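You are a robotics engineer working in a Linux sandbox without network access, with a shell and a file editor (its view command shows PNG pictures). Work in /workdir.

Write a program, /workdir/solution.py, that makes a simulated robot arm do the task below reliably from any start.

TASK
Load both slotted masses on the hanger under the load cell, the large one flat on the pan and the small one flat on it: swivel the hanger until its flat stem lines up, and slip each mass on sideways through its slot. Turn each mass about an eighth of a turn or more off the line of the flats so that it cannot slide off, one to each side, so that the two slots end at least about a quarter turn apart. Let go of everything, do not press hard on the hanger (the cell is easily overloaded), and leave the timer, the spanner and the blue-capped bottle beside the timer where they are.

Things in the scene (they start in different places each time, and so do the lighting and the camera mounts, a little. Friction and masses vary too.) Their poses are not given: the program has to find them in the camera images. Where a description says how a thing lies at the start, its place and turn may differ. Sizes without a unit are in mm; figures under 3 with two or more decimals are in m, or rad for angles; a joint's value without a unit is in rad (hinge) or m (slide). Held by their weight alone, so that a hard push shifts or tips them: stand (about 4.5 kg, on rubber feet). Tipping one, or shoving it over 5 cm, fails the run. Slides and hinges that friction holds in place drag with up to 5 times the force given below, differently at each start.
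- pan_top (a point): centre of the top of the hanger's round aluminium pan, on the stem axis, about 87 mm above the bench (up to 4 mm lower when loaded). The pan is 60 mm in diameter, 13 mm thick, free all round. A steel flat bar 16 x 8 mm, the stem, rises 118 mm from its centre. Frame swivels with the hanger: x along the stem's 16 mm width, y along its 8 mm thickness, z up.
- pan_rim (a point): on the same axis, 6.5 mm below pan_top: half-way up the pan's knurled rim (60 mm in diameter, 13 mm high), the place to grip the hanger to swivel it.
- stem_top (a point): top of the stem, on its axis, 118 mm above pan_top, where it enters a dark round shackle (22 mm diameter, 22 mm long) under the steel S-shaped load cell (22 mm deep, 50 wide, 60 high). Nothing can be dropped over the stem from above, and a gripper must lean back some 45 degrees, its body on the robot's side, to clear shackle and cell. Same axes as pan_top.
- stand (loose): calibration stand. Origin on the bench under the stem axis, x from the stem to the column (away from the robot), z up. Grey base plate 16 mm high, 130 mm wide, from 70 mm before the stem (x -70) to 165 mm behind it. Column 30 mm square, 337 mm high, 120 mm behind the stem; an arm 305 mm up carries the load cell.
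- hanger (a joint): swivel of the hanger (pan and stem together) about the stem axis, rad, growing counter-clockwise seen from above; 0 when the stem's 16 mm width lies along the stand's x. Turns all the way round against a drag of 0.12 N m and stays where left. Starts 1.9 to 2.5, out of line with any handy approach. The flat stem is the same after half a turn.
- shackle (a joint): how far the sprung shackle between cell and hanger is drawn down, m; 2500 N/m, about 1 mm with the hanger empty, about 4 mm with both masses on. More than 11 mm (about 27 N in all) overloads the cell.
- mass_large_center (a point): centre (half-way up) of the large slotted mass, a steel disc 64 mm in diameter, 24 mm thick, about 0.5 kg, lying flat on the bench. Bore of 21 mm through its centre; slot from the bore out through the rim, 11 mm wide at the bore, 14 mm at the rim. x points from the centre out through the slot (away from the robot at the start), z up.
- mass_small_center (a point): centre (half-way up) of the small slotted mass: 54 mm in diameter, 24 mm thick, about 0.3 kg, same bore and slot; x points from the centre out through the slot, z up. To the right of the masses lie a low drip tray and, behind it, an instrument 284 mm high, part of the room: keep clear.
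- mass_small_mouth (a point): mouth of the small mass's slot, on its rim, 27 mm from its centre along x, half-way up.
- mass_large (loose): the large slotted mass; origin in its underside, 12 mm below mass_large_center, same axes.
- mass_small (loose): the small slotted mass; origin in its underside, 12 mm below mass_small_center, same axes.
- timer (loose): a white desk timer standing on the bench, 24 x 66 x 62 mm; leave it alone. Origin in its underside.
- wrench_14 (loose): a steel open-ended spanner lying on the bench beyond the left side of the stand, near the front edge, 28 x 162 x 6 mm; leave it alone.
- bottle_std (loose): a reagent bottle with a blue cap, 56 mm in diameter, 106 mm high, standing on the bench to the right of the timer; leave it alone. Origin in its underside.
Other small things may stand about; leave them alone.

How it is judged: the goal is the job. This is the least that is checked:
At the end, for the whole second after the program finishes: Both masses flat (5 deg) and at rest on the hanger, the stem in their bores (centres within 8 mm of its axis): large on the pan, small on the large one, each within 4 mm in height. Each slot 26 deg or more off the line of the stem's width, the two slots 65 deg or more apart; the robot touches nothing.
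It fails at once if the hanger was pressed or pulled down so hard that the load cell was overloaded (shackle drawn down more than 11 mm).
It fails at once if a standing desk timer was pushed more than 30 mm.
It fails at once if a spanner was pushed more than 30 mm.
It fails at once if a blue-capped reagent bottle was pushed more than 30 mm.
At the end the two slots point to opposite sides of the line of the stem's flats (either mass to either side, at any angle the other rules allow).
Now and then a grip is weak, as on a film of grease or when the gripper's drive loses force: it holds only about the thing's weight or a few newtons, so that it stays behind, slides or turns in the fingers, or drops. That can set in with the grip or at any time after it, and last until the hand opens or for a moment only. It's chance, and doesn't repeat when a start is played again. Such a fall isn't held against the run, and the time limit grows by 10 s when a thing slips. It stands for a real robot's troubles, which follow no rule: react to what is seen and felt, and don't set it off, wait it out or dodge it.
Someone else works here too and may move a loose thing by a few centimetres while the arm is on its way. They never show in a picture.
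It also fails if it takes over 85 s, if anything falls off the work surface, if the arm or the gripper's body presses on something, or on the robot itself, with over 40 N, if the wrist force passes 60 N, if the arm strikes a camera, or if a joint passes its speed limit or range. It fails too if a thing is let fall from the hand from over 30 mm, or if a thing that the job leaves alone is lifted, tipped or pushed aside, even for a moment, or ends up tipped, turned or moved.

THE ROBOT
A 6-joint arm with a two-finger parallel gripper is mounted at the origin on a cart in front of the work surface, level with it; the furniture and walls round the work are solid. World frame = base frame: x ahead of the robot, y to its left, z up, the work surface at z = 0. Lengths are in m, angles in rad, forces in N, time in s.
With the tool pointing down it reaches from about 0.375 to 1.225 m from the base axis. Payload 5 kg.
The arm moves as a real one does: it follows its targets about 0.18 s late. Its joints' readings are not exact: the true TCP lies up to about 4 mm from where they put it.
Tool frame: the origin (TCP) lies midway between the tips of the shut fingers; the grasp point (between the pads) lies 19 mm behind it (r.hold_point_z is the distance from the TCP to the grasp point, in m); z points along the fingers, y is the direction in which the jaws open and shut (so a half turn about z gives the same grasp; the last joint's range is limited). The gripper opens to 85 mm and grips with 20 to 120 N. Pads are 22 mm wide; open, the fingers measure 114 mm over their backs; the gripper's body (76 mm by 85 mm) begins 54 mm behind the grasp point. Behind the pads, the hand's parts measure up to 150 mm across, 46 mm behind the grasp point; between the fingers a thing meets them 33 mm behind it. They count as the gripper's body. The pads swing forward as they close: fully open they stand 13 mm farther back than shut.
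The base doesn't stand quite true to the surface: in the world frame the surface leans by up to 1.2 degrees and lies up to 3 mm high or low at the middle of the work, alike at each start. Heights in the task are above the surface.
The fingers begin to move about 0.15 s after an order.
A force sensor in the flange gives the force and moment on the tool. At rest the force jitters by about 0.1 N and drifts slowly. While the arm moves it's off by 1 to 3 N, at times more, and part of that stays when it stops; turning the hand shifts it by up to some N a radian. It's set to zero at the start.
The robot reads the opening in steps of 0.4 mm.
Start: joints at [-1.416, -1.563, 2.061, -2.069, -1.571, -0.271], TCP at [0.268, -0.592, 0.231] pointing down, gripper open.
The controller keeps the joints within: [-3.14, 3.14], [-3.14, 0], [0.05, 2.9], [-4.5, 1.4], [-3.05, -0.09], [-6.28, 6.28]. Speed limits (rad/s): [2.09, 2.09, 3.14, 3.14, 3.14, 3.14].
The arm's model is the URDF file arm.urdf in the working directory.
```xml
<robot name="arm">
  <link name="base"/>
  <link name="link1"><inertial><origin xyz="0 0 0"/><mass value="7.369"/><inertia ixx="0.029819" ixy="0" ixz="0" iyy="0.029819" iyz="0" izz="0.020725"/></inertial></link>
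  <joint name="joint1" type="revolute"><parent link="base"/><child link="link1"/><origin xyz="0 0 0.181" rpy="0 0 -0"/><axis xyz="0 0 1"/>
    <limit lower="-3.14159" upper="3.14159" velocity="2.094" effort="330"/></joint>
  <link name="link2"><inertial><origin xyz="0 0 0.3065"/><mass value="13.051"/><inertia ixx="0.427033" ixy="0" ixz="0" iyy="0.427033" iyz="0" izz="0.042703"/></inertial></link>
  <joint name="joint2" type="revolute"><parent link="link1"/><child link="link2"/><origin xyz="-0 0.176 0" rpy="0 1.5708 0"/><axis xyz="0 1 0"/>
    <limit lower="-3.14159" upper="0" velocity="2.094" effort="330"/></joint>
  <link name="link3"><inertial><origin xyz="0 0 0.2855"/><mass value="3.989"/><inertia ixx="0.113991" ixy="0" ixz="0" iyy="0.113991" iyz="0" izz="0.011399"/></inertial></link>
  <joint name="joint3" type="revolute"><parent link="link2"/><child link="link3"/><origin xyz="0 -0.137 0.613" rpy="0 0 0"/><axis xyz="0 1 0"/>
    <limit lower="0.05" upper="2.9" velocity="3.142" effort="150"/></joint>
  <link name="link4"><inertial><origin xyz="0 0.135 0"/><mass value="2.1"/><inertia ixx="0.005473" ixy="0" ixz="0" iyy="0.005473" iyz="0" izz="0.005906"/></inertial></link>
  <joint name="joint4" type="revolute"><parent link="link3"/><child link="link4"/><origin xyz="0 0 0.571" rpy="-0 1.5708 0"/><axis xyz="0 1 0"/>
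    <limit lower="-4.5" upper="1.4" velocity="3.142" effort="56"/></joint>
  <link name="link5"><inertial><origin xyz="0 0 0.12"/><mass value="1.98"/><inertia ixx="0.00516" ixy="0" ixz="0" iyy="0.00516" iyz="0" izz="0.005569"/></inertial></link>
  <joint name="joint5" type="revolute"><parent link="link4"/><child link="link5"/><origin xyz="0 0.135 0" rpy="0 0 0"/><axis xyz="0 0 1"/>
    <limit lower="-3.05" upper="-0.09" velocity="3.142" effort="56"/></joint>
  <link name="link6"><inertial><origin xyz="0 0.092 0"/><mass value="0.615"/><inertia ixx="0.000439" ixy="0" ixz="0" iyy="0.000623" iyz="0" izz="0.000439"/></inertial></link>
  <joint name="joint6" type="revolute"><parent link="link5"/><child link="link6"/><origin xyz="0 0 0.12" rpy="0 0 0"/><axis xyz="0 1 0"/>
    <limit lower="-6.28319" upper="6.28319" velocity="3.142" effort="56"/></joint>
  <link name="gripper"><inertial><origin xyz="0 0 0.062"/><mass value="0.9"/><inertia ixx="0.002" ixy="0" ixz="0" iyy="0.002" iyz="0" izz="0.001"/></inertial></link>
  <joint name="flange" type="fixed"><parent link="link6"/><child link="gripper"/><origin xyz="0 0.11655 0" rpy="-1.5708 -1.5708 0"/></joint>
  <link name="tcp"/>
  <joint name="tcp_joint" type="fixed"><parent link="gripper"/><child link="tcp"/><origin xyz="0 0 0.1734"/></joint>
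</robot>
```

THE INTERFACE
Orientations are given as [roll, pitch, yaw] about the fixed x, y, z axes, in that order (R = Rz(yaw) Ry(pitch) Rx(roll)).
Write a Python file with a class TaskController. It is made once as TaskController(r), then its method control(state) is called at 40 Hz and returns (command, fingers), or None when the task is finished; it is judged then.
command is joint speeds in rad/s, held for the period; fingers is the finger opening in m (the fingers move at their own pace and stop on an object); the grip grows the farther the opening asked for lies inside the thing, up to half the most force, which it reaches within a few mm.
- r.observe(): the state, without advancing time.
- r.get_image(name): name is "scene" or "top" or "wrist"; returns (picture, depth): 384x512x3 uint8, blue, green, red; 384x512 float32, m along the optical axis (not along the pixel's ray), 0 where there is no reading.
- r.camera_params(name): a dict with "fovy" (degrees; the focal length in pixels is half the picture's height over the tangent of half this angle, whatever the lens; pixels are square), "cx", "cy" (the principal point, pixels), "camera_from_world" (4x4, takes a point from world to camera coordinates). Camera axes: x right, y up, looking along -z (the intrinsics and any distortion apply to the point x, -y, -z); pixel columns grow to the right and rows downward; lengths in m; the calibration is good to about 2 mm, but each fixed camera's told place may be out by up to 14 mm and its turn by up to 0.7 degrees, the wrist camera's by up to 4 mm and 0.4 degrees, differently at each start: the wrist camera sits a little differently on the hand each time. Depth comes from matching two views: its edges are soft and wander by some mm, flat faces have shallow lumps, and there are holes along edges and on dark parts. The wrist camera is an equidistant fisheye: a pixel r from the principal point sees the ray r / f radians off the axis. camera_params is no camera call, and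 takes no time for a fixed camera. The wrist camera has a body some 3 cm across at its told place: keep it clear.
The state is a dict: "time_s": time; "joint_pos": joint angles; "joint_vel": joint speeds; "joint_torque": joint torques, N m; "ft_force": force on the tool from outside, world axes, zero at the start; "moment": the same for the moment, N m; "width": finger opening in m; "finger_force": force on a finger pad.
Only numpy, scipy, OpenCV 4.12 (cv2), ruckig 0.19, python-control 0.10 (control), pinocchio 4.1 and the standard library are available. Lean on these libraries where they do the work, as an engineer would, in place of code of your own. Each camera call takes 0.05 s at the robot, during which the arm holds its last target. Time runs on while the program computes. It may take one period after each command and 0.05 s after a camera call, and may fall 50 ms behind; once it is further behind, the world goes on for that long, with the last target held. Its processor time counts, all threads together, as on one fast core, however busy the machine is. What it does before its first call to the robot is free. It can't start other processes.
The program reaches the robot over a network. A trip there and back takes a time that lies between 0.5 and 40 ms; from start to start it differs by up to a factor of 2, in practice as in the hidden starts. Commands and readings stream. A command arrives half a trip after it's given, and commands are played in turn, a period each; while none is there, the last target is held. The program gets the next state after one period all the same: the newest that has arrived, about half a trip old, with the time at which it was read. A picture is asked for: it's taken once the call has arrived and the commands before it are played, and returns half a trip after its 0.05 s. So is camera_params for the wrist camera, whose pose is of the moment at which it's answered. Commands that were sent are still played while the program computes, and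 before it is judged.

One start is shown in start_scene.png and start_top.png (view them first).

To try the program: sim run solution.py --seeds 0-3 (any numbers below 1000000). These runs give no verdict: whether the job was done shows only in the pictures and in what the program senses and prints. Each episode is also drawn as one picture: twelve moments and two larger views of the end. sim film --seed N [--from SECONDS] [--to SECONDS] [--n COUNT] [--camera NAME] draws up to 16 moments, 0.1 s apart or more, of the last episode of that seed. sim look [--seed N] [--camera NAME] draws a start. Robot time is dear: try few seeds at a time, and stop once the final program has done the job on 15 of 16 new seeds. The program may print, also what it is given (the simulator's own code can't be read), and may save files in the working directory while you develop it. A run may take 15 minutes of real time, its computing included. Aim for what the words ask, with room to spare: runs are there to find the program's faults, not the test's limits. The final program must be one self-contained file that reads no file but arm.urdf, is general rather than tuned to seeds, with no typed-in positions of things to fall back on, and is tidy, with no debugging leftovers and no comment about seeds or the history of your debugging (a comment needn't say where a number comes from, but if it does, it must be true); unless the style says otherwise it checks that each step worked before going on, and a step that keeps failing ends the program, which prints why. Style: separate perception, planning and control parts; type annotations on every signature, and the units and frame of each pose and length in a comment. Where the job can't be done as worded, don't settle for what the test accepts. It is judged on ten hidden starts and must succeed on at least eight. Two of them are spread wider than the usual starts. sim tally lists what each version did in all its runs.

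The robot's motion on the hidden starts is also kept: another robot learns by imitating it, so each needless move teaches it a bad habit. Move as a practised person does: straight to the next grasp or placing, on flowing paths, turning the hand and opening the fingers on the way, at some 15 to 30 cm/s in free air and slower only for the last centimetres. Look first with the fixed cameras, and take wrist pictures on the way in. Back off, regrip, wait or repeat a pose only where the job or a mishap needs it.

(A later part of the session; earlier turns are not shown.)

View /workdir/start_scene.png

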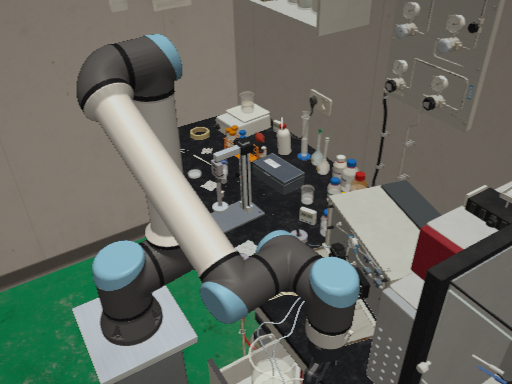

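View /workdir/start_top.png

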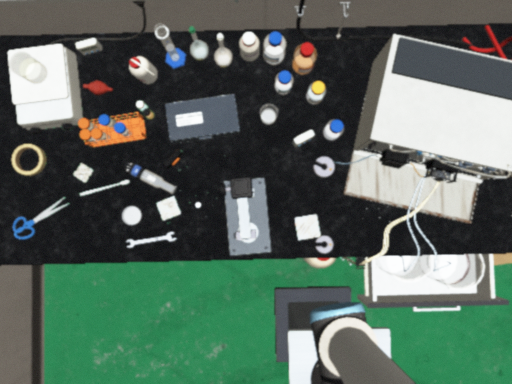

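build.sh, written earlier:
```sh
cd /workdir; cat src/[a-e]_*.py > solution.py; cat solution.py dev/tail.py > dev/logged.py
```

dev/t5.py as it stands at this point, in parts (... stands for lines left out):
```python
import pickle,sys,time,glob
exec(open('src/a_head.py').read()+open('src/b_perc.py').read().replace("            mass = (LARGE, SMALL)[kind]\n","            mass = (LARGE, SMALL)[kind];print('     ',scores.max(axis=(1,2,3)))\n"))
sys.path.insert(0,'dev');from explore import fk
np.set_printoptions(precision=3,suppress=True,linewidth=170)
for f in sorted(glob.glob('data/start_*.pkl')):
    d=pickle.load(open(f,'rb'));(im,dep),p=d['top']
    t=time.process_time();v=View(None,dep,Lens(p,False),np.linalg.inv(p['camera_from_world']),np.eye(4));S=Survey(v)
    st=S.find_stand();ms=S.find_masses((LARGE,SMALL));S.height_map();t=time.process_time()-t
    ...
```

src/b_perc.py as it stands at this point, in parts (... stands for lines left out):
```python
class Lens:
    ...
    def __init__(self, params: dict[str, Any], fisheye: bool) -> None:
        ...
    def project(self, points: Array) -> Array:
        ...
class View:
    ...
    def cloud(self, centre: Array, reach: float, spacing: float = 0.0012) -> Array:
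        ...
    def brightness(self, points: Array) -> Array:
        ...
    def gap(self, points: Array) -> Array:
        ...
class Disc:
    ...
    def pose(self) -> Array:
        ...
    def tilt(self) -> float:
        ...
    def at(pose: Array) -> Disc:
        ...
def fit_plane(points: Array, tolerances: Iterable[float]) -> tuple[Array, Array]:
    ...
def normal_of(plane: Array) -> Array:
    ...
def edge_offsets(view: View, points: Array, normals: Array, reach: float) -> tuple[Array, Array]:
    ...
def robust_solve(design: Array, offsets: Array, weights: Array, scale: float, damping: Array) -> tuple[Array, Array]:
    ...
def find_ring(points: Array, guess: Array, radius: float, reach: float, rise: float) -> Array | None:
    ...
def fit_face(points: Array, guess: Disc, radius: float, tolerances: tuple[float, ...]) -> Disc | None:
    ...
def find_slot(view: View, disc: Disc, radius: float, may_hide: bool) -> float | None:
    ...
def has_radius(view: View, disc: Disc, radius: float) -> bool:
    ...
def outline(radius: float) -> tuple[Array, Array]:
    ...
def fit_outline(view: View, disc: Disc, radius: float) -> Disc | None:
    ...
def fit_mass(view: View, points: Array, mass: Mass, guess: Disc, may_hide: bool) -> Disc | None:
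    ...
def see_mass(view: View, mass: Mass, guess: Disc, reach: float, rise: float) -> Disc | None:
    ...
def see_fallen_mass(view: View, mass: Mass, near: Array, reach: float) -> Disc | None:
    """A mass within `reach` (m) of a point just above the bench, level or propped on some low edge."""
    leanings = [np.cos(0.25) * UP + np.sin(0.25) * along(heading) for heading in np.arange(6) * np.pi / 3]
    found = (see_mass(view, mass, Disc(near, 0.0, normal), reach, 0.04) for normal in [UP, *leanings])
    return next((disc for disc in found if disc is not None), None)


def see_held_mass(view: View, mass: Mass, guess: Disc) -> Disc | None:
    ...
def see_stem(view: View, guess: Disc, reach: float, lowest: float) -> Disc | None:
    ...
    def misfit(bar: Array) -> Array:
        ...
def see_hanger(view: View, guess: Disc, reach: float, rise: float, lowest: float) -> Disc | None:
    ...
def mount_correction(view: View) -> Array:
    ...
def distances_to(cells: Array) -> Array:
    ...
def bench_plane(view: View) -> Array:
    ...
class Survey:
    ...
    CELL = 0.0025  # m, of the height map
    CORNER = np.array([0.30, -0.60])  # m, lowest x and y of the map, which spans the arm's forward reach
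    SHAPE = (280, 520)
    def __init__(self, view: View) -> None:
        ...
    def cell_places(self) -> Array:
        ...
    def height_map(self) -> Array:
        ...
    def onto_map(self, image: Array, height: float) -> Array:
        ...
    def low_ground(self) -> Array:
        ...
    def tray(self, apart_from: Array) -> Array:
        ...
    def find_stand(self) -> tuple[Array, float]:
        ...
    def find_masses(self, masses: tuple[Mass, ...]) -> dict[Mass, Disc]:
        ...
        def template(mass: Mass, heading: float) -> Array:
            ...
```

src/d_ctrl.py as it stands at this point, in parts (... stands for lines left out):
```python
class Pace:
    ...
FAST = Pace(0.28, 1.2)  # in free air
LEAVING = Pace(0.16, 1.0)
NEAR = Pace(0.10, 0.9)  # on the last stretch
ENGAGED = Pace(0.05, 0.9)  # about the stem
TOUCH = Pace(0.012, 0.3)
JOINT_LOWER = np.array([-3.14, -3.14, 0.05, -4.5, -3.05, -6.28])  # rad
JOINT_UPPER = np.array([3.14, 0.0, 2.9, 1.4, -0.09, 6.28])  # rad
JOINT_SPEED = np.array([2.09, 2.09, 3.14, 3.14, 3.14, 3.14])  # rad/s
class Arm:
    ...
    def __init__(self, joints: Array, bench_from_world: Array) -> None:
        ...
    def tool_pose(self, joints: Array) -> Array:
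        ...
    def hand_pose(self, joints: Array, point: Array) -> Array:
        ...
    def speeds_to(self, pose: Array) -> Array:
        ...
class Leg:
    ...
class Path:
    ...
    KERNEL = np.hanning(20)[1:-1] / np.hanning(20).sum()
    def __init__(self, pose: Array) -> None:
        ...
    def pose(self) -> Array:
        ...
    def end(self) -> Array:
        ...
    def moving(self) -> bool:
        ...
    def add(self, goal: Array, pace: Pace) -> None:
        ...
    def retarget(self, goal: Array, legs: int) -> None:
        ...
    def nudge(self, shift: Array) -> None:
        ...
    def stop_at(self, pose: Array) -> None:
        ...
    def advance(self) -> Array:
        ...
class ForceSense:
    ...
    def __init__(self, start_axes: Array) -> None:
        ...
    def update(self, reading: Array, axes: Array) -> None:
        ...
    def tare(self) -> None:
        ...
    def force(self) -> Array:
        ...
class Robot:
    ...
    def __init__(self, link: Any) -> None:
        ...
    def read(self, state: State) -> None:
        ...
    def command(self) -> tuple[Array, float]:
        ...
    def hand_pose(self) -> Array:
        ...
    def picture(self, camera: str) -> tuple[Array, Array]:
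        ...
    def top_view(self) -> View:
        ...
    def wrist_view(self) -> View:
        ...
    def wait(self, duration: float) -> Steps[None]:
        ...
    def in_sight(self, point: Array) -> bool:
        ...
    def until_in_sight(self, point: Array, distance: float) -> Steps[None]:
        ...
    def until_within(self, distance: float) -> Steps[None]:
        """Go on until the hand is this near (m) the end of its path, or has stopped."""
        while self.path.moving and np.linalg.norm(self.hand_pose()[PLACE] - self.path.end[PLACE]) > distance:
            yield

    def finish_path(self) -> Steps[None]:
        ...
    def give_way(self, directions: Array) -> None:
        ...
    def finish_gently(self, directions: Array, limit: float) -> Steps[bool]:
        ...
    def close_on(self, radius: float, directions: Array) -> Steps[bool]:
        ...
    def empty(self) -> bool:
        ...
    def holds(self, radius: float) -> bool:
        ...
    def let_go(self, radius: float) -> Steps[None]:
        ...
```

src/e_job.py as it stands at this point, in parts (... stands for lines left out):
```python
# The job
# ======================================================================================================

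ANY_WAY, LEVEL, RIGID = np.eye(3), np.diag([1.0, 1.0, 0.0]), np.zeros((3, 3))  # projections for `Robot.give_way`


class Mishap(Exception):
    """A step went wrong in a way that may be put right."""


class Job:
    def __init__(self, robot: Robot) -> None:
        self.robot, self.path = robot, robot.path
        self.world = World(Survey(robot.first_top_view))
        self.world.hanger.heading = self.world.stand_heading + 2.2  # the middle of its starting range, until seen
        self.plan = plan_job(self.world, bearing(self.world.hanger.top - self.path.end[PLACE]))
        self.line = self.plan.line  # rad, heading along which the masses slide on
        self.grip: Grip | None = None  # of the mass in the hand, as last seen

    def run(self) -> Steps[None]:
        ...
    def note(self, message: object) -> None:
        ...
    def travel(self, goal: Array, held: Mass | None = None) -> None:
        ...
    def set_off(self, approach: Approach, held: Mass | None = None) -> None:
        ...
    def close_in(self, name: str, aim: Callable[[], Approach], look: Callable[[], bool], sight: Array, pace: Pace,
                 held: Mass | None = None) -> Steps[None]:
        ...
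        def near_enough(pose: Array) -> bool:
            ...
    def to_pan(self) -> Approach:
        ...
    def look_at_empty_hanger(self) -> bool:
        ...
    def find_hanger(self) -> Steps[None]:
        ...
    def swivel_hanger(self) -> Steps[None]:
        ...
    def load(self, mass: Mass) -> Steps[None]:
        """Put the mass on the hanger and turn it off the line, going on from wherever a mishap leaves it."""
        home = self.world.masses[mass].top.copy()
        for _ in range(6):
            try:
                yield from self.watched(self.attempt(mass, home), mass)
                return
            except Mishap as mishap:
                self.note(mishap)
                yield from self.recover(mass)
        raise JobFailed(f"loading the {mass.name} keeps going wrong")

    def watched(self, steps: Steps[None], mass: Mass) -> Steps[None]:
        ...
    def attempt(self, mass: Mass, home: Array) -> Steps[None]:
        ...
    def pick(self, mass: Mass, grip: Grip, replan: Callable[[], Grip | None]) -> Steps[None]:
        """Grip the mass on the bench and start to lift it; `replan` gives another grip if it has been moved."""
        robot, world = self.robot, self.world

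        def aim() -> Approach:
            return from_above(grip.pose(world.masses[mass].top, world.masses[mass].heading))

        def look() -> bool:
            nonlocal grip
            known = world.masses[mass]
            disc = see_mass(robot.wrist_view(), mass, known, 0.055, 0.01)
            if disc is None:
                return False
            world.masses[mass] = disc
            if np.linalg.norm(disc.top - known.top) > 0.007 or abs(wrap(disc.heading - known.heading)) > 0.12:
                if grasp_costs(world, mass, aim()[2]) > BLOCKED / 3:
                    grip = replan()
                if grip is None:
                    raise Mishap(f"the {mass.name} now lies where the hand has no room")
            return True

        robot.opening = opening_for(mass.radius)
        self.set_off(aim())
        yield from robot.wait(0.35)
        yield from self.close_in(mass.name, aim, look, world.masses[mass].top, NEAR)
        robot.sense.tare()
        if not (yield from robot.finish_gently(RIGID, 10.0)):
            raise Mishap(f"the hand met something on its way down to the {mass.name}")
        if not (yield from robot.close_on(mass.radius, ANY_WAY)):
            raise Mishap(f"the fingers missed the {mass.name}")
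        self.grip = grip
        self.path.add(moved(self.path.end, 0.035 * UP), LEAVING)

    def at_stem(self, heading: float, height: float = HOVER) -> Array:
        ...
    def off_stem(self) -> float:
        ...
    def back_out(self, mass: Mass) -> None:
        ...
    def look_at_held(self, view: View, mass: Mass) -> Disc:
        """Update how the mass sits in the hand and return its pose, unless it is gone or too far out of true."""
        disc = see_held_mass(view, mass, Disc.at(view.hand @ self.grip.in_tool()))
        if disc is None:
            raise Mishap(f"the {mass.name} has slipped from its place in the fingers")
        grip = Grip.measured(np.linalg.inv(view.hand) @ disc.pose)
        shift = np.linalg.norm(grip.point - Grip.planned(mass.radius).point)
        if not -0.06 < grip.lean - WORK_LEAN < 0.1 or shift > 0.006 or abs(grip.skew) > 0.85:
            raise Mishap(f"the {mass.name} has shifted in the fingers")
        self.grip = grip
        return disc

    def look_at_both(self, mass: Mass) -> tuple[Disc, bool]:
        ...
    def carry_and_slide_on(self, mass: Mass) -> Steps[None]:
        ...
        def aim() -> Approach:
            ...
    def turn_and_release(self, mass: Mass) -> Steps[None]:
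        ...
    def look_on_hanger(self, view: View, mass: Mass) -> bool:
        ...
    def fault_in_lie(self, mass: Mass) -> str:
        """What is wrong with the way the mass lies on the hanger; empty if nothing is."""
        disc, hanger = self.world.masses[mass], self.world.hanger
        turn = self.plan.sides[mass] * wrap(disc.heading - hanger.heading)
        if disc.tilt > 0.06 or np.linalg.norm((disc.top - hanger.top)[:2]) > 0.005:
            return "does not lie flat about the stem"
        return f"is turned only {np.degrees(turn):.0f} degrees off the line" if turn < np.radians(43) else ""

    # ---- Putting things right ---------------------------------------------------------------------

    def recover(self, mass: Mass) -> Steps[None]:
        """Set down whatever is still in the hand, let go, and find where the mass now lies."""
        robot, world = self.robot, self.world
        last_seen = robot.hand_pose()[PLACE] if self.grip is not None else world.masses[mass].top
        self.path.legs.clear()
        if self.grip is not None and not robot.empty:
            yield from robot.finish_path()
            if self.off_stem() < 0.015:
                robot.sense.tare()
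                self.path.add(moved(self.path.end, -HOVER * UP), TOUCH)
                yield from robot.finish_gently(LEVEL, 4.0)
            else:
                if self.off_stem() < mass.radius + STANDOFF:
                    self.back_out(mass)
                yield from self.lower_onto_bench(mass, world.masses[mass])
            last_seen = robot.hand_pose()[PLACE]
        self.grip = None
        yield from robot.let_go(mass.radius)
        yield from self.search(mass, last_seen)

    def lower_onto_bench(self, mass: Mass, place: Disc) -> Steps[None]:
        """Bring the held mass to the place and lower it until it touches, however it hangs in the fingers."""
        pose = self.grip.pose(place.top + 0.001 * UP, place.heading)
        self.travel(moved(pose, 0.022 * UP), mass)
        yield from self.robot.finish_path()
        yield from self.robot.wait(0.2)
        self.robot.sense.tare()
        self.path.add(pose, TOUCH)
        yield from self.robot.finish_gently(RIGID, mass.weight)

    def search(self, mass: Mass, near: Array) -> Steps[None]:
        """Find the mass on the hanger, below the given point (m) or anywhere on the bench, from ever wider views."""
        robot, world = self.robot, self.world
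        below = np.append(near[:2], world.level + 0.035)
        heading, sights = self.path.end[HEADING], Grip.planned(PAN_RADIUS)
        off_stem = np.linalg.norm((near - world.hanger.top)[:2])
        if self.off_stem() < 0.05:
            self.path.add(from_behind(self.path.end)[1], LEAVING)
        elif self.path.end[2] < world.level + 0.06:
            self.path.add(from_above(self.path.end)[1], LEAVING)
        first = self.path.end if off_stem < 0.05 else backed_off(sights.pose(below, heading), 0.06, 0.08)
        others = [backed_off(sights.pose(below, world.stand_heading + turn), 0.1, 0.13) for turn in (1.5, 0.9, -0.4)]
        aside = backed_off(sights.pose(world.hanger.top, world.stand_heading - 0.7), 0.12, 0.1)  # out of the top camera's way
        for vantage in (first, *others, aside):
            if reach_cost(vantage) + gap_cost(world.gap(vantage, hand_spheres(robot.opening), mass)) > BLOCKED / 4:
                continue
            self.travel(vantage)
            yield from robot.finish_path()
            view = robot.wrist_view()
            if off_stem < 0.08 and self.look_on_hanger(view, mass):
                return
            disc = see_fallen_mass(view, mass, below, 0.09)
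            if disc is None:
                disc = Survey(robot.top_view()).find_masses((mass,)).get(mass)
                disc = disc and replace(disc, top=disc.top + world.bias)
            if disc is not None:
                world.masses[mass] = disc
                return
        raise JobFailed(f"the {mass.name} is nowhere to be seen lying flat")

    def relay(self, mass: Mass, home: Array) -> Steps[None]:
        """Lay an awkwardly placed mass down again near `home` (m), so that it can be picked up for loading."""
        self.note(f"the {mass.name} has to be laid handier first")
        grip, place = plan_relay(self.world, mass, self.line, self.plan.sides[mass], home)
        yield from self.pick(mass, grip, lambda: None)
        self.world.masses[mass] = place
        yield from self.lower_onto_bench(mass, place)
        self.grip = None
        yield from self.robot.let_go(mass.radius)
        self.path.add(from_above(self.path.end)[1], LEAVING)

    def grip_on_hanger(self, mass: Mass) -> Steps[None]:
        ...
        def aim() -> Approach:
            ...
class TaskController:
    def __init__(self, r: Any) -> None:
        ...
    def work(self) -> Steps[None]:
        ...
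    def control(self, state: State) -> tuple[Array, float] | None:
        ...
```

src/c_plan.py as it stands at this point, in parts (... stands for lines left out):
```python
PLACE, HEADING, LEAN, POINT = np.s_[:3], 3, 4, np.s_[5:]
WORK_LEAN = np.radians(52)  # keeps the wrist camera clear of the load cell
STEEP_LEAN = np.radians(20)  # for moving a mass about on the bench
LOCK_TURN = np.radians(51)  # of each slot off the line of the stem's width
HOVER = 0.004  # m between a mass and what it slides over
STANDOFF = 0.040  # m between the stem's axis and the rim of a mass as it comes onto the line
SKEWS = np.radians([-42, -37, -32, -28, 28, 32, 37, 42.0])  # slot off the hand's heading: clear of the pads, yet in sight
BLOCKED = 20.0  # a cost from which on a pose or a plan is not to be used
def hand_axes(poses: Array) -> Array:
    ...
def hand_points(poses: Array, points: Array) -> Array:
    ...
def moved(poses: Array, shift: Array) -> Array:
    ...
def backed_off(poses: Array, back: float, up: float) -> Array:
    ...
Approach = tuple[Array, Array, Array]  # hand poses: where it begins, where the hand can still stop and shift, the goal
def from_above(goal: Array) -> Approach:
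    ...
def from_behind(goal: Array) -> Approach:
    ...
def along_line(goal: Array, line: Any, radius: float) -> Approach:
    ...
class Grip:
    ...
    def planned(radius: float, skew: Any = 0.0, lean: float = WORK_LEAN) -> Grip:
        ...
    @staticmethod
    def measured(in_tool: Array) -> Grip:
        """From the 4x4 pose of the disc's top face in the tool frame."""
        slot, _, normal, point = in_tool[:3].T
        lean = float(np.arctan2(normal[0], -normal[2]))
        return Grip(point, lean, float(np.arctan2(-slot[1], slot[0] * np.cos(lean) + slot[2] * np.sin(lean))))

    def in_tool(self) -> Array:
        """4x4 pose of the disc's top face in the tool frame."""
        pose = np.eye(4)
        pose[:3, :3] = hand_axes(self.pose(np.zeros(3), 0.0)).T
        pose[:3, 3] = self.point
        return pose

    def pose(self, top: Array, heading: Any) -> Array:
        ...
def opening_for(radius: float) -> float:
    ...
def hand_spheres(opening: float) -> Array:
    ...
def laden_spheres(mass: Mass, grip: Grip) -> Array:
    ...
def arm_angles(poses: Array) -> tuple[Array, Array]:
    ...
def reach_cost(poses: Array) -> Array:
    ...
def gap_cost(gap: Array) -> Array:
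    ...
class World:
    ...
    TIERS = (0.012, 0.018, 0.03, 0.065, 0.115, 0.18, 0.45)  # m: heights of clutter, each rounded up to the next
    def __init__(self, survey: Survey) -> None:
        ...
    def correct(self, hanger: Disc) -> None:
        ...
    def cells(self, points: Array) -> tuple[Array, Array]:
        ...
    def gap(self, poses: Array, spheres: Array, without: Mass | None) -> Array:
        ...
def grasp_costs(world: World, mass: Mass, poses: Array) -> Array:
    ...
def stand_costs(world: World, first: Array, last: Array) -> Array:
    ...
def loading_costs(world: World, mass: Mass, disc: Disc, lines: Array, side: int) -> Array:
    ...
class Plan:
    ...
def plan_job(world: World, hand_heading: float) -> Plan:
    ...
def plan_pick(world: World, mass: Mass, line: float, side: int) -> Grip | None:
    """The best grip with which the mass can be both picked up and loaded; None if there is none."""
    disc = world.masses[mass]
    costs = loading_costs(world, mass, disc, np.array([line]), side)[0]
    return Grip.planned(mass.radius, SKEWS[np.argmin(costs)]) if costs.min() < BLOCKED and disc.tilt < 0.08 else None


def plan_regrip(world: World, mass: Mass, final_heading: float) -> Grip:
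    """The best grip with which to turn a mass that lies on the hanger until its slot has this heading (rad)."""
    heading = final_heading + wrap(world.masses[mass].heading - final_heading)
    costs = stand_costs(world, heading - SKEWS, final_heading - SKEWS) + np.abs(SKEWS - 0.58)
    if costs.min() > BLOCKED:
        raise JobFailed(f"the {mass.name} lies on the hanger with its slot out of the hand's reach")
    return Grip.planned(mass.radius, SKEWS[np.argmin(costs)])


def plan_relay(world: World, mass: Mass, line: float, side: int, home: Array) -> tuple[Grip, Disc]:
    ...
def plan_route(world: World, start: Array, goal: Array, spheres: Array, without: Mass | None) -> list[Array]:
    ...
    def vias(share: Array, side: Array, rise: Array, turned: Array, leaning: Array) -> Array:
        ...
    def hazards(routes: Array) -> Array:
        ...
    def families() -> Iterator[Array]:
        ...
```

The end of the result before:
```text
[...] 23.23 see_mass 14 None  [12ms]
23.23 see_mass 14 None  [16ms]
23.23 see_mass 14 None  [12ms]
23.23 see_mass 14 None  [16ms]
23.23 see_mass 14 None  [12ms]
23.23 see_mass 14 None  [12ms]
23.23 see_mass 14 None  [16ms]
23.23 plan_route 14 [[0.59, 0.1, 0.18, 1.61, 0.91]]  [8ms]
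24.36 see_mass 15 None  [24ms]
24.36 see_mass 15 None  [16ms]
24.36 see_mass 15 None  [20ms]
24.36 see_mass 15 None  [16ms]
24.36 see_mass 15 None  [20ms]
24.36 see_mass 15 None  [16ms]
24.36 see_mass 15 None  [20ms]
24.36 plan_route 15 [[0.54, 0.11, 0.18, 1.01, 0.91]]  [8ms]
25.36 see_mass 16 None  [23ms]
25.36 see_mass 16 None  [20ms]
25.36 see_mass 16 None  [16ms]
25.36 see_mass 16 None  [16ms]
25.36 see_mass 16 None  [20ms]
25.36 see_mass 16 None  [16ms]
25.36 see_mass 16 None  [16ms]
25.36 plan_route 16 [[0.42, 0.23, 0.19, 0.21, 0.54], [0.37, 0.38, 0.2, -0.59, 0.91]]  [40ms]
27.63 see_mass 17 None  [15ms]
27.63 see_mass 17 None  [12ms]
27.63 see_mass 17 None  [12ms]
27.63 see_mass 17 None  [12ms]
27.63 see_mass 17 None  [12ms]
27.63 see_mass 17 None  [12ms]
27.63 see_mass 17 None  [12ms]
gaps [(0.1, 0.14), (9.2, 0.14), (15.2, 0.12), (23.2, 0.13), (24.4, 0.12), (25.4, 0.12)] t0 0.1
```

```bash
cd /workdir && sed -n 296,328p src/c_plan.py; cat dev/offline.py | head -60; cat dev/t9.py; sim tally | tail -30
```

View /workdir/pics/sheet.png

```text


def plan_relay(world: World, mass: Mass, line: float, side: int, home: Array) -> tuple[Grip, Disc]:
    """A grip on an awkwardly lying mass, and a handy way to lay it down near `home` (m, centre of its top)."""
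    disc = world.masses[mass]
    spots = [home + 0.05 * np.array([i, j, 0]) for i in range(-2, 3) for j in range(-2, 3)]
    spots = [spot for spot in spots if world.bare[world.cells(spot)]] or [home]
    options = [Disc(spot, heading, UP) for spot in spots for heading in line + np.radians([0, 30])]
    place = min(options, key=lambda option: loading_costs(world, mass, option, np.array([line]), side).min()
                + 10 * np.linalg.norm(option.top - disc.top) + 0.5 * abs(wrap(option.heading - disc.heading)))
    skews = np.radians([*range(-45, 46, 15), *range(135, 226, 15)])  # the pads stay off the slot
    choices = []
    for lean in (STEEP_LEAN, WORK_LEAN):
        picks, places = (Grip.planned(mass.radius, skews, lean).pose(end.top, end.heading) for end in (disc, place))
        costs = np.abs(picks - places)[:, HEADING] + sum(
            grasp_costs(world, mass, poses) + 3 * np.maximum(np.abs(poses[:, HEADING]) - 1.5, 0) for poses in (picks, places))
        choices.append((costs.min(), skews[np.argmin(costs)], lean))
    cost, skew, lean = min(choices)
    if cost > 2 * BLOCKED:
        raise JobFailed(f"the {mass.name} lies where the hand cannot get at it")
    return Grip.planned(mass.radius, skew, lean), place


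def plan_route(world: World, start: Array, goal: Array, spheres: Array, without: Mass | None) -> list[Array]:
    """Hand poses that lead clear of things to the goal: straight if possible, else by the cheapest detour."""
    span = goal - start
    aside = along(bearing(span) + np.pi / 2)

    def vias(share: Array, side: Array, rise: Array, turned: Array, leaning: Array) -> Array:
        """Poses at a share of the way, set aside and raised (m), with a share of the turn done and of the lean kept."""
        poses = moved(start + share[:, None] * span, side[:, None] * aside + rise[:, None] * UP)
        poses[:, HEADING] = start[HEADING] + turned * span[HEADING]
        poses[:, LEAN] *= leaning
exec(open('dev/lib.py').read())
sys.path.insert(0,'dev');import reach
def dry(r,j,verbose=True):
    """whole nominal route, kinematics only"""
    w=j.world;p=j.plan;path=r.path;out=[]
    def go(name,ap,held=None):
        t=time.process_time();n=len(path.legs);j.set_off(ap,held);out.append(f"{name}:{len(path.legs)-n-2}v/{(time.process_time()-t)*1e3:.0f}ms");path.add(ap[2],NEAR)
    go('pan',j.to_pan());e=path.end.copy();e[3]+=p.swivel;path.add(e,ENGAGED);path.add(from_behind(e)[1],LEAVING);w.hanger.heading=p.line
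    for m in(LARGE,SMALL):
        g=plan_pick(w,m,p.line,p.sides[m])
        if g is None:out.append('RELAY');g0,pl=plan_relay(w,m,p.line,p.sides[m],w.masses[m].top);w.masses[m]=pl;g=plan_pick(w,m,p.line,p.sides[m])
        r.opening=opening_for(m.radius);go('pick%d'%np.degrees(g.skew).round(),from_above(g.pose(w.masses[m].top,w.masses[m].heading)));j.grip=g;path.add(moved(path.end,.035*UP),LEAVING)
        go('carry',along_line(j.at_stem(p.line),p.line,m.radius),m);path.add(j.at_stem(p.line+p.sides[m]*LOCK_TURN),ENGAGED);path.add(from_behind(path.end)[1],LEAVING)
        del w.masses[m];w.hanger.top[2]+=.022
    n=0;vm=np.zeros(6);err=0;cl=1
    while path.moving:
        v,_=r.command();n+=1;vm=np.maximum(vm,abs(v)/JOINT_SPEED);pp=path.pose
        err=max(err,np.linalg.norm(r.arm.hand_pose(r.arm.target,pp[POINT])[:3]-pp[:3]))
        if n%8==0:cl=min(cl,reach.clear(r.arm.target)[0][0])
    return ' '.join(out)+f" T {n*.025:.1f} v {vm.max():.2f}(j{vm.argmax()+1}) err {err*1e3:.1f} self {cl*1e3:.0f}"
def mk(d):
    class Lk:
        def observe(s):return d['state']
        def get_image(s,n):return d[n][0]
        def camera_params(s,n):return d[n][1]
    r=Robot(Lk());return r,Job(r)
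if __name__=='__main__':
  for f in sorted(glob.glob('data/start_*.pkl')):
    d=pickle.load(open(f,'rb'))
    for st in(1.9,2.5):
        r,j=mk(d);w=j.world;w.hanger.heading=w.stand_heading+st;p0=j.plan;j.plan=p=plan_job(w,j.plan.pan_heading)
        print(w.hanger.top[:2],round(np.degrees(w.stand_heading)),np.degrees([p.line,p.swivel,p.pan_heading,p0.pan_heading]).round(),p.sides[LARGE],end=' ')
        try:print(dry(r,j))
        except JobFailed as e:print('FAIL',e)
exec(open('dev/offline.py').read().split("if __name__")[0])
ims=[]
for f in sorted(glob.glob('data/start_*.pkl')):
    t=time.process_time();r,j=mk(pickle.load(open(f,'rb')));w=j.world;print(time.process_time()-t,end=' ')
    im=np.zeros((280,520,3),np.uint8);im[w.bare]=60;im[w.to_thin==0]=(0,255,0)
    for k,d in enumerate(w.to_tiers):im[d==0]=(255-40*k,80,50*k)
    for m,d in w.masses.items():i,k=w.cells(d.top);cv2.circle(im,(int(k),int(i)),int(m.radius/.0025),(255,255,255))
    ims.append(im[::-1,::-1])
cv2.imwrite('pics/f.png',np.vstack([np.hstack(ims[i:i+3]) for i in(0,3)]+[np.hstack(ims[6:]+[0*im])]))
L=load('data/run_17907.12.pkl');v=V(L,6);P=v.cloud(np.array([.6,-.14,0]),.07)
print(np.histogram(P[:,2]*1e3-7,np.arange(-4,24,2)))
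version 1, dev/grab.py: 8 runs, on seeds 0-7; peak wrist force 0 N, highest fall 0 mm, largest shift of a thing to be left alone 0 mm
version 2, dev/explore.py: 2 runs, on seeds 0,3; peak wrist force 2 N, highest fall 0 mm, largest shift of a thing to be left alone 0 mm
version 3, dev/logged.py: 1 runs, on seeds 0; peak wrist force 21 N, highest fall 0 mm, largest shift of a thing to be left alone 0 mm
version 4, dev/logged.py: 4 runs, on seeds 1-4; peak wrist force 61 N, highest fall 8 mm, largest shift of a thing to be left alone 0 mm
version 5, dev/logged.py: 4 runs, on seeds 2-5; peak wrist force 25 N, highest fall 0 mm, largest shift of a thing to be left alone 0 mm
version 6, dev/logged.py: 8 runs, on seeds 6-13; peak wrist force 26 N, highest fall 0 mm, largest shift of a thing to be left alone 0 mm
version 7, dev/f_a.py: 1 runs, on seeds 7; peak wrist force 16 N, highest fall 2 mm, largest shift of a thing to be left alone 0 mm
version 8, dev/f_b.py: 1 runs, on seeds 9; peak wrist force 17 N, highest fall 35 mm, largest shift of a thing to be left alone 0 mm
The program as it stands hasn't run.
```

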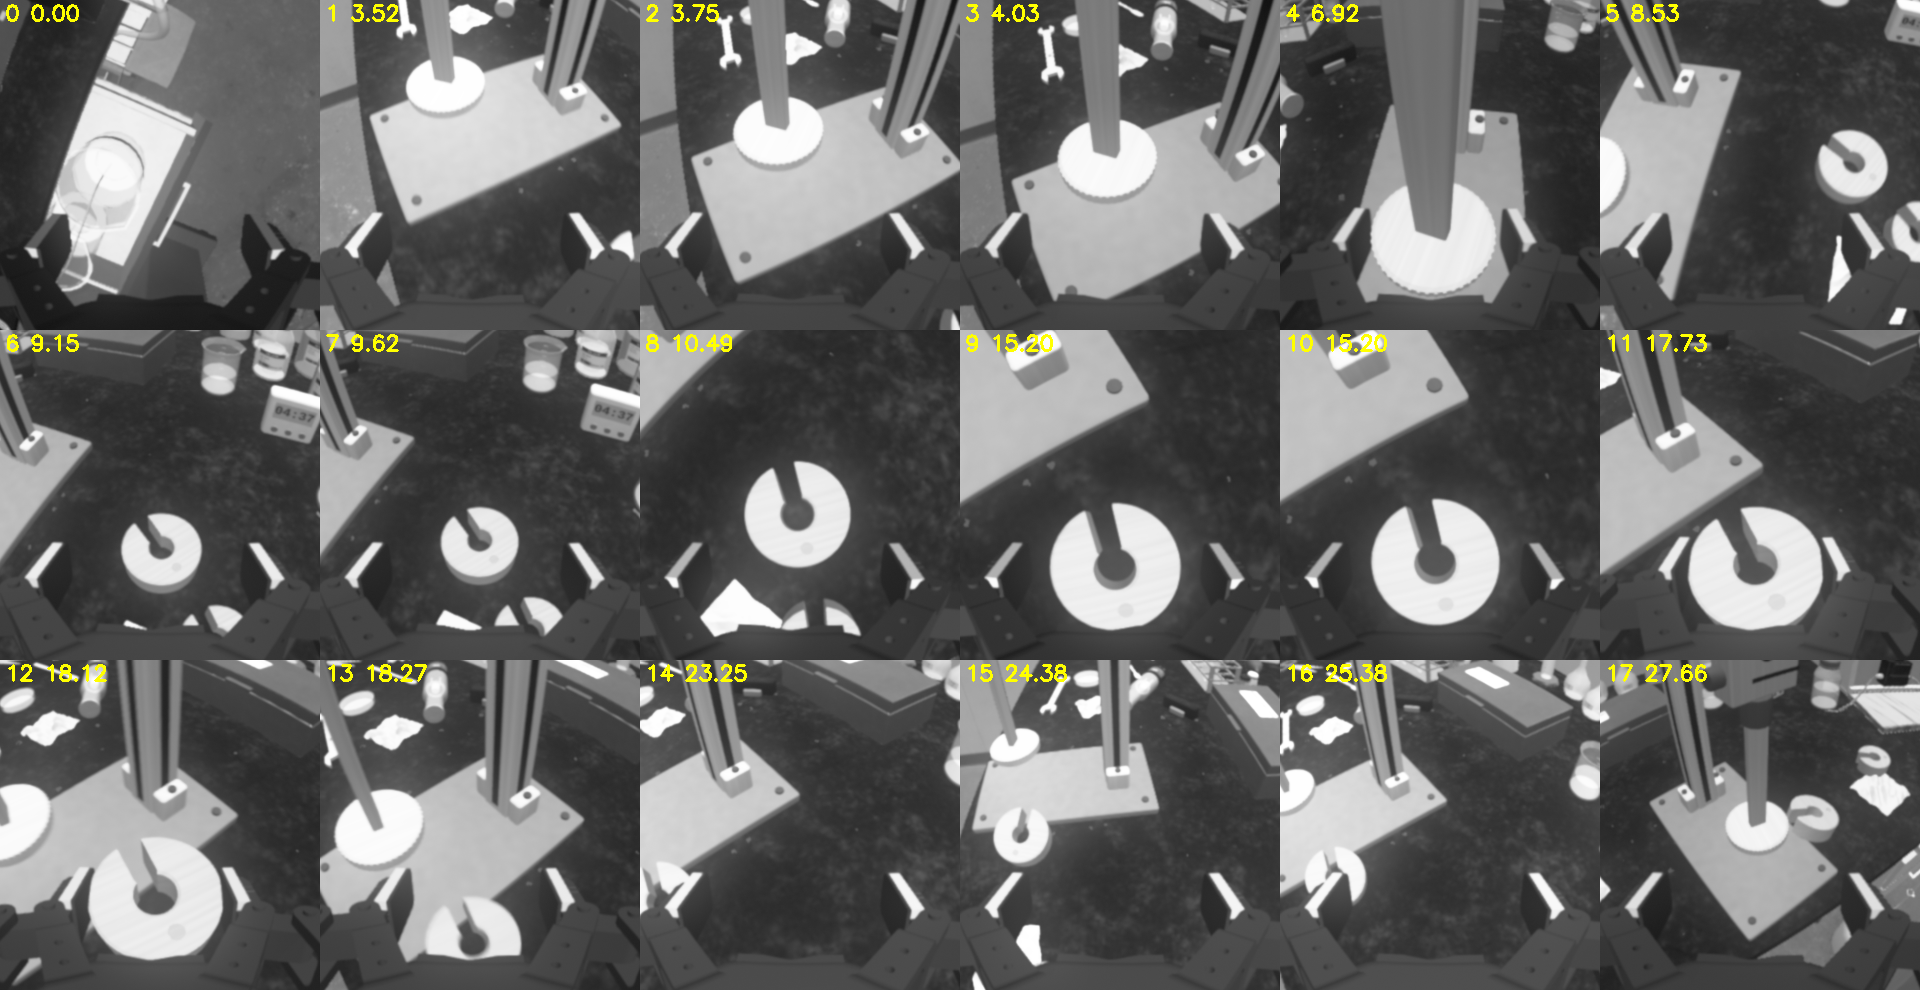

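```bash
cd /workdir && cat > dev/t10.py <<'E'
exec(open('dev/lib.py').read())
L=load('data/run_18595.61.pkl')
d,p=L['top'][0]
s0=pickle.load(open(sorted(glob.glob('data/start_*.pkl'))[0],'rb'))
lens=Lens(s0['top'][1],False);print(s0['top'][1]['cx'],s0['top'][1]['fovy'])
v=View(np.zeros(d.shape,np.uint8),d,lens,p,np.eye(4))
w=World(Survey(v));print(w.masses,w.hanger.top)
w.correct(Disc(np.array([.4679,.3162,.1008]),1.46,UP));print(w.bias,w.masses)
w.masses[LARGE]=Disc(np.array([.570,.139,.0364]),np.radians(64.6),UP)
print(loading_costs(w,LARGE,w.masses[LARGE],np.array([1.46]),1))
picks=Grip.planned(LARGE.radius,SKEWS).pose(w.masses[LARGE].top,w.masses[LARGE].heading)
print(grasp_costs(w,LARGE,picks))
sp=hand_spheres(.085)
print(w.gap(picks,sp,LARGE)*1e3)
for k in range(len(sp)):print(sp[k],w.gap(picks,sp[k:k+1],LARGE)*1e3)
im=np.zeros((280,520,3),np.uint8);im[w.bare]=60;im[w.to_thin==0]=(0,255,0)
for k,d in enumerate(w.to_tiers):im[d==0]=(255-40*k,80,50*k)
for m,d in w.masses.items():i,k=w.cells(d.top);cv2.circle(im,(int(k),int(i)),int(m.radius/.0025),(255,255,255))
cv2.imwrite('pics/f.png',cv2.resize(im[::-1,::-1],None,fx=3,fy=3))
for i in(14,15,16,17):
    t=time.process_time();o=see_fallen_mass(V(L,i),LARGE,np.array([.5,.23,.047]),.09);print(i,o,o and o.tilt,time.process_time()-t)
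E
OMP_NUM_THREADS=1 python dev/t10.py
```

View /workdir/pics/f.png

```text
257.8332071237418 45.77968676768343
{Mass(name='large mass', radius=0.032, weight=4.9): Disc(top=array([0.6 , 0.15, 0.03]), heading=1.2217304763960306, normal=array([0., 0., 1.])), Mass(name='small mass', radius=0.027, weight=2.9): Disc(top=array([0.54, 0.07, 0.03]), heading=0.8726646259971648, normal=array([0., 0., 1.]))} [0.48 0.32 0.1 ]
[-0.01 -0.01  0.  ] {Mass(name='large mass', radius=0.032, weight=4.9): Disc(top=array([0.59, 0.15, 0.04]), heading=1.2217304763960306, normal=array([0., 0., 1.])), Mass(name='small mass', radius=0.027, weight=2.9): Disc(top=array([0.52, 0.06, 0.04]), heading=0.8726646259971648, normal=array([0., 0., 1.]))}
[[597.1  451.16 405.13 385.68  23.44  23.51  22.1   13.46]]
[131.11  20.47   9.68  18.25  20.82  20.82  19.25   9.83]
[1.56 2.25 3.84 2.58 2.2  2.2  2.43 3.82]
[-0.    0.05 -0.01  0.01] [95.61 93.47 91.11 89.07 49.03 45.61 41.3  36.98]
[ 0.    0.05 -0.01  0.01] [98.   96.1  93.98 92.13 53.89 50.51 46.23 41.9 ]
[ 0.    0.05 -0.03  0.01] [87.86 84.98 81.89 79.27 32.66 28.97 24.42 19.97]
[ 0.    0.06 -0.06  0.02] [79.51 75.51 71.32 67.82 13.2   9.94  6.44  3.82]
[ 0.    0.02 -0.07  0.02] [46.79 43.15 39.52 36.64 12.03 12.02 12.34 13.06]
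[ 0.    0.05 -0.09  0.02] [70.97 68.49 66.   62.02 14.42 13.9  13.88 13.88]
[-0.02  0.02 -0.09  0.02] [40.1  34.61 29.14 24.81  2.2   2.2   2.43  3.92]
[ 0.02  0.02 -0.09  0.02] [58.54 55.52 52.61 50.37 35.39 35.51 35.85 36.43]
[-0.   -0.05 -0.01  0.01] [28.62 32.85 37.14 40.6  74.5  72.49 70.98 68.97]
[ 0.   -0.05 -0.01  0.01] [33.4  37.72 42.06 45.52 70.01 71.   68.99 67.02]
[ 0.   -0.05 -0.03  0.01] [11.78 15.83 20.13 23.69 72.35 73.65 71.21 66.26]
[ 0.   -0.06 -0.06  0.02] [ 1.56  2.25  3.9   5.95 58.8  62.55 67.1  64.59]
[ 0.   -0.02 -0.07  0.02] [15.66 14.14 13.03 12.43 29.83 32.55 36.06 39.66]
[ 0.   -0.05 -0.09  0.02] [13.88 13.88 13.88 13.88 52.01 56.12 61.2  66.18]
[-0.02 -0.02 -0.09  0.02] [10.4   6.6   3.84  2.58 14.77 18.73 23.94 29.34]
[ 0.02 -0.02 -0.09  0.02] [38.35 37.23 36.4  35.93 45.35 47.3  49.92 52.71]
[ 0.    0.   -0.12  0.04] [23.71 20.   16.74 14.54 11.02 12.1  14.14 16.85]
[ 0.    0.   -0.17  0.06] [24.47 36.48 45.42 42.72 37.7  39.46 42.22 45.56]
[ 0.    0.   -0.22  0.06] [22.55 34.74 49.52 59.63 78.48 80.68 83.91 87.63]
[ 0.    0.   -0.27  0.06] [ 23.41  39.92  56.93  71.93 123.44 125.76 129.13 132.97]
[ 0.    0.   -0.32  0.06] [  8.98  28.9   45.86  62.34 170.39 172.74 176.13 180.  ]
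[ 0.07  0.01 -0.14  0.02] [ 95.48  97.86 101.69 104.07 101.86 102.17 102.72 103.48]
14 None None 0.08957680999999984
15 Disc(top=array([0.48, 0.23, 0.04]), heading=1.4251309767643927, normal=array([ 0.02, -0.31,  0.95])) 0.3139824149368182 0.11867856599999982
16 Disc(top=array([0.48, 0.22, 0.04]), heading=1.4070526916031698, normal=array([ 0.03, -0.3 ,  0.95])) 0.30801838808372745 0.1417309069999999
17 Disc(top=array([0.48, 0.23, 0.04]), heading=1.3381960146869556, normal=array([ 0.03, -0.29,  0.96])) 0.2958259844303734 0.11815537799999998
```

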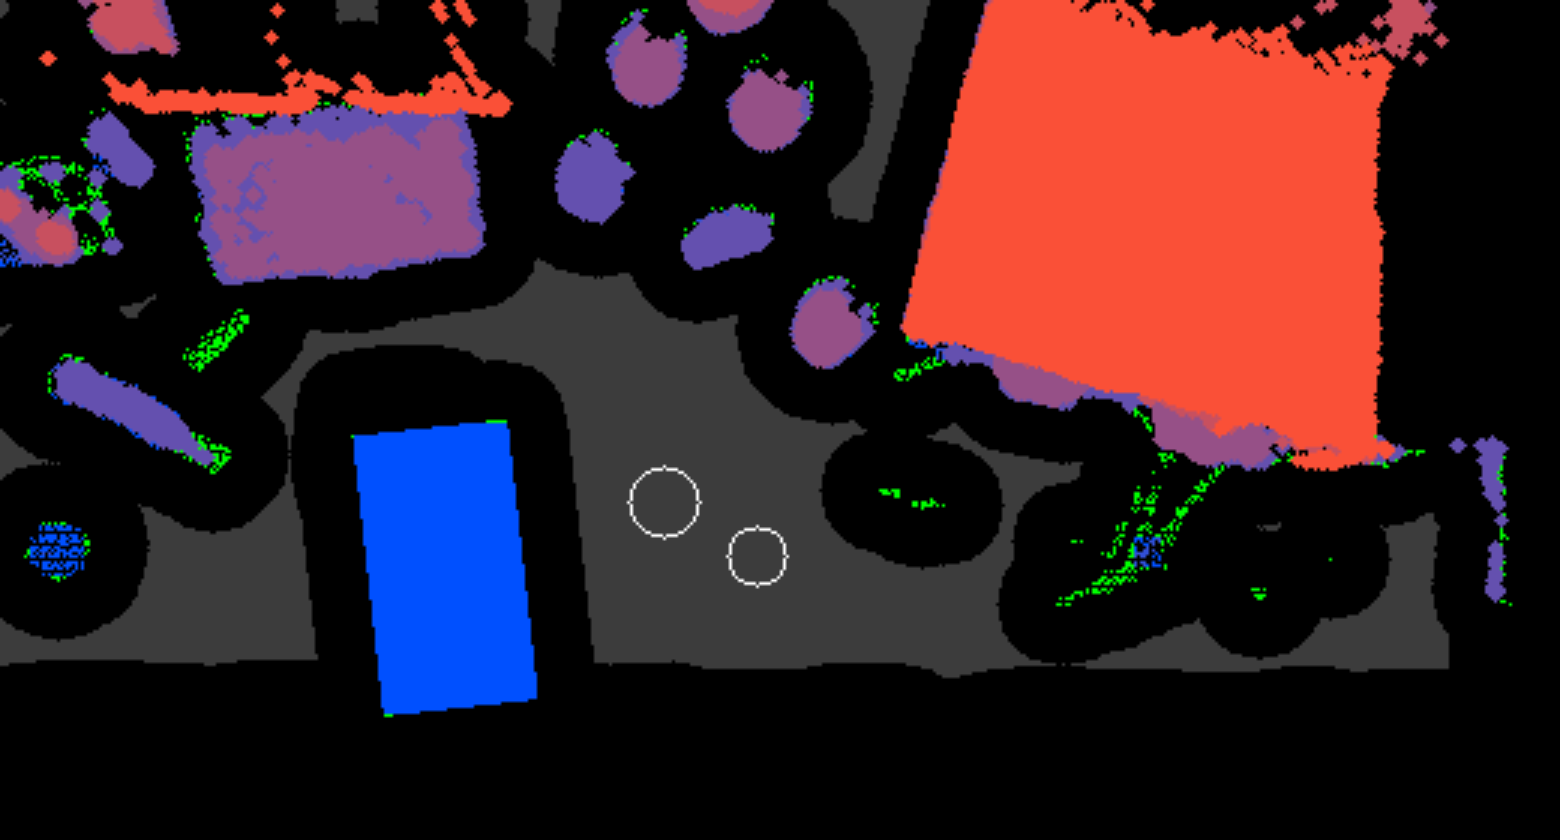

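```bash
cd /workdir && python - <<'E'
import re
def sub(f,a,b):
    s=open(f).read();assert s.count(a)==1,(f,a,s.count(a));open(f,'w').write(s.replace(a,b))
B,C,D,J='src/b_perc.py','src/c_plan.py','src/d_ctrl.py','src/e_job.py'
sub(B,'''    leanings = [np.cos(0.25) * UP + np.sin(0.25) * along(heading) for heading in np.arange(6) * np.pi / 3]
''','''    leanings = [np.cos(tilt) * UP + np.sin(tilt) * along(k * np.pi / 4) for tilt in (0.25, 0.43) for k in range(8)]
''')
sub(D,'''        """Go on until the hand is this near (m) the end of its path, or has stopped."""
        while self.path.moving and np.linalg.norm(self.hand_pose()[PLACE] - self.path.end[PLACE]) > distance:
            yield
''','''        """Go on until the hand is on the last leg of its path and this near (m) the end, or has stopped."""
        path = self.path
        while path.moving and (len(path.legs) > 1 or np.linalg.norm((self.hand_pose() - path.end)[PLACE]) > distance):
            yield
''')
sub(J,'''    """A step went wrong in a way that may be put right."""
''','''    """A step went wrong in a way that may be put right."""


class Crowded(Mishap):
    """The mass that the hand is making for has been moved to where the planned kind of grip has no room."""
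''')
sub(J,'''                self.note(mishap)
                yield from self.recover(mass)
''','''                self.note(mishap)
                self.path.legs.clear()
                if not isinstance(mishap, Crowded):
                    yield from self.recover(mass)
''')
sub(J,'raise Mishap(f"the {mass.name} now lies where','raise Crowded(f"the {mass.name} now lies where')
sub(J,'''        self.grip = grip
        self.path.add(moved(self.path.end, 0.035 * UP), LEAVING)
''','''        self.grip = grip
        for pose in plan_lift(world, mass, self.path.end):
            self.path.add(pose, LEAVING)
''')
s=open(J).read()
a=s.index('    def recover(');b=s.index('    def search(')
s=s[:a]+'''    def recover(self, mass: Mass) -> Steps[None]:
        """Set down whatever is still in the hand, let go, and find where the mass now lies."""
        robot = self.robot
        last_seen = self.world.masses[mass].top
        if self.grip is not None:
            try:
                yield from self.watched(self.set_down(mass), mass)
            except Mishap:
                self.path.legs.clear()
                if not robot.empty:
                    raise
            last_seen = robot.hand_pose()[PLACE]
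        self.grip = None
        yield from robot.let_go(mass.radius)
        yield from self.search(mass, last_seen)

    def set_down(self, mass: Mass) -> Steps[None]:
        """Stop, and put the held mass on the hanger if it is about the stem, else back where it was picked up."""
        robot = self.robot
        yield from robot.wait(0.5)
        if self.off_stem() < 0.015:
            robot.sense.tare()
            self.path.add(moved(self.path.end, -HOVER * UP), TOUCH)
            yield from robot.finish_gently(LEVEL, 4.0)
            return
        if self.off_stem() < mass.radius + STANDOFF and self.path.end[2] > self.world.hanger.top[2]:
            self.back_out(mass)
        yield from self.lower_onto_bench(mass, self.put_back, 0.022)

    def lower_onto_bench(self, mass: Mass, place: Disc, droop: float) -> Steps[None]:
        """Bring the held mass to the place and lower it until it touches; it may hang `droop` (m) lower than believed."""
        pose = self.grip.pose(place.top, place.heading)
        self.travel(moved(pose, 0.03 * UP), mass)
        self.path.add(moved(pose, droop * UP), NEAR)
        yield from self.robot.finish_path()
        yield from self.robot.wait(0.2)
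        self.robot.sense.tare()
        self.path.add(pose, TOUCH)
        yield from self.robot.finish_gently(RIGID, mass.weight)

'''+s[b:]
s=s.replace('self.put_back','self.world.masses[mass]')
s=s.replace('''        yield from self.pick(mass, grip, lambda: None)
        self.world.masses[mass] = place
        yield from self.lower_onto_bench(mass, place)
''','''        yield from self.pick(mass, grip, lambda: None)
        self.grip = self.grip.on(self.world.masses[mass])
        self.world.masses[mass] = place
        yield from self.lower_onto_bench(mass, place, 0.008)
''').replace('see_fallen_mass(view, mass, below, 0.09)','see_fallen_mass(view, mass, below, 0.11)')
open(J,'w').write(s)
sub(C,'''    def in_tool(self)''','''    def on(self, disc: Disc) -> Grip:
        """What the grip comes to on a disc that may not lie level."""
        axes = hand_axes(self.pose(disc.top, disc.heading))
        return replace(Grip.measured(np.vstack([axes.T @ disc.pose[:3], [0, 0, 0, 1]])), point=self.point)

    def in_tool(self)''')
sub(C,'''def plan_regrip(''','''def plan_lift(world: World, mass: Mass, pose: Array) -> list[Array]:
    """Hand poses that lift a mass, gripped at this hand pose, off the bench: out from under the pan first if need be."""
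    outward = pose[PLACE] - world.hanger.top
    overlap = mass.radius + PAN_RADIUS + 0.015 - np.linalg.norm(outward[:2])
    if overlap < 0:
        return [moved(pose, 0.035 * UP)]
    return [moved(pose, 0.012 * UP), moved(pose, 0.015 * UP + overlap * along(bearing(outward)))]


def plan_regrip(''')
E
sh dev/build.sh; cat > dev/t11.py <<'E'
exec(open('dev/offline.py').read().split("if __name__")[0])
import copy
rng=np.random.default_rng(0)
for f in sorted(glob.glob('data/start_*.pkl'))[:5]:
  r,j=mk(pickle.load(open(f,'rb')));w0=j.world;p=j.plan
  for m in(LARGE,SMALL):
    row=[]
    for dist in(.02,.035,.05,.06,.07,.08,.09,.105):
      w=j.world=copy.copy(w0);w.masses=dict(w0.masses);w.hanger=Disc(w0.hanger.top.copy(),p.line,UP)
      if m==SMALL:del w.masses[LARGE];w.hanger.top[2]+=.022
      home=w.masses[m].top.copy()
      P=w.hanger.top-dist*along(p.line);out=along(w.stand_heading-np.pi/2);s=(P-w.hanger.top)@out
      if s<.065:n=UP;P[2]=w.level+.04
      elif s>.065+m.radius:n=UP;P[2]=w.level+.024
      else:
        t=np.arcsin(.016/(m.radius+s-.065+.004));n=np.cos(t)*UP+np.sin(t)*out;P[2]=w.level+m.radius*np.sin(t)+.024*np.cos(t)
      w.masses[m]=Disc(P,p.line+rng.uniform(-.5,.5),n)
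      e=Grip.planned(m.radius,.58).pose(w.hanger.top,p.line);r.path.stop_at(backed_off(e,.12,.03));r.opening=opening_for(m.radius)
      try:
        g=plan_pick(w,m,p.line,p.sides[m]);tag='pick'
        if g is None:g,pl=plan_relay(w,m,p.line,p.sides[m],home);tag='relay%d'%np.degrees(g.lean).round()
        q=g.pose(w.masses[m].top,w.masses[m].heading);c=grasp_costs(w,m,q)
        j.set_off(from_above(q));r.path.add(q,NEAR);j.grip=g.on(w.masses[m])
        for x in plan_lift(w,m,q):r.path.add(x,NEAR)
        if tag=='pick':j.set_off(along_line(j.at_stem(p.line),p.line,m.radius),m)
        else:j.travel(moved(j.grip.pose(pl.top,pl.heading),.03*UP),m)
        row.append(f'{tag}/t{np.degrees(w.masses[m].tilt):.0f}/c{c:.0f}/l{np.degrees(j.grip.lean):.0f}')
      except JobFailed as e:row.append('FAIL:'+str(e)[-12:])
    print(m.name[:5],round(np.degrees(p.line-w.stand_heading)),*row)
E
OMP_NUM_THREADS=1 python dev/t11.py
```

```text
large 80 pick/t0/c3/l52 pick/t0/c3/l52 pick/t0/c3/l52 pick/t0/c3/l52 relay52/t24/c38/l30 relay52/t19/c2/l33 relay52/t16/c2/l36 pick/t0/c16/l52
small 80 pick/t0/c2/l52 pick/t0/c2/l52 pick/t0/c2/l52 pick/t0/c2/l52 relay52/t27/c27/l25 relay20/t21/c28/l-1 relay52/t17/c1/l35 relay20/t0/c0/l20
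large 80 pick/t0/c3/l52 pick/t0/c3/l52 pick/t0/c3/l52 pick/t0/c3/l52 relay52/t24/c38/l42 relay20/t19/c28/l1 relay52/t16/c2/l37 pick/t0/c3/l52
small 80 pick/t0/c2/l52 pick/t0/c2/l52 pick/t0/c2/l52 pick/t0/c2/l52 relay20/t27/c28/l-7 relay52/t21/c1/l31 relay52/t17/c1/l35 relay52/t0/c0/l52
large 80 pick/t0/c10/l52 pick/t0/c3/l52 pick/t0/c3/l52 pick/t0/c3/l52 relay52/t24/c38/l31 relay52/t19/c2/l33 relay52/t16/c1/l36 relay52/t0/c1/l52
small 80 pick/t0/c2/l52 pick/t0/c2/l52 pick/t0/c2/l52 pick/t0/c2/l52 relay52/t27/c16/l25 relay52/t21/c1/l31 relay52/t17/c1/l35 pick/t0/c2/l52
large 60 pick/t0/c16/l52 pick/t0/c3/l52 pick/t0/c3/l52 pick/t0/c3/l52 pick/t0/c2/l52 relay20/t23/c1/l-1 relay20/t19/c1/l3 relay20/t15/c1/l8
small 60 pick/t0/c2/l52 pick/t0/c2/l52 pick/t0/c2/l52 pick/t0/c2/l52 pick/t0/c2/l52 relay52/t27/c2/l29 relay52/t21/c1/l32 relay20/t16/c0/l4
large 80 pick/t0/c4/l52 pick/t0/c3/l52 pick/t0/c4/l52 pick/t0/c4/l52 FAIL:ot get at it relay20/t19/c28/l1 relay52/t16/c1/l36 pick/t0/c1/l52
small 80 pick/t0/c2/l52 pick/t0/c2/l52 relay52/t0/c2/l52 relay20/t0/c2/l20 relay52/t27/c27/l25 relay52/t21/c1/l31 relay52/t17/c0/l35 relay20/t0/c1/l20
```

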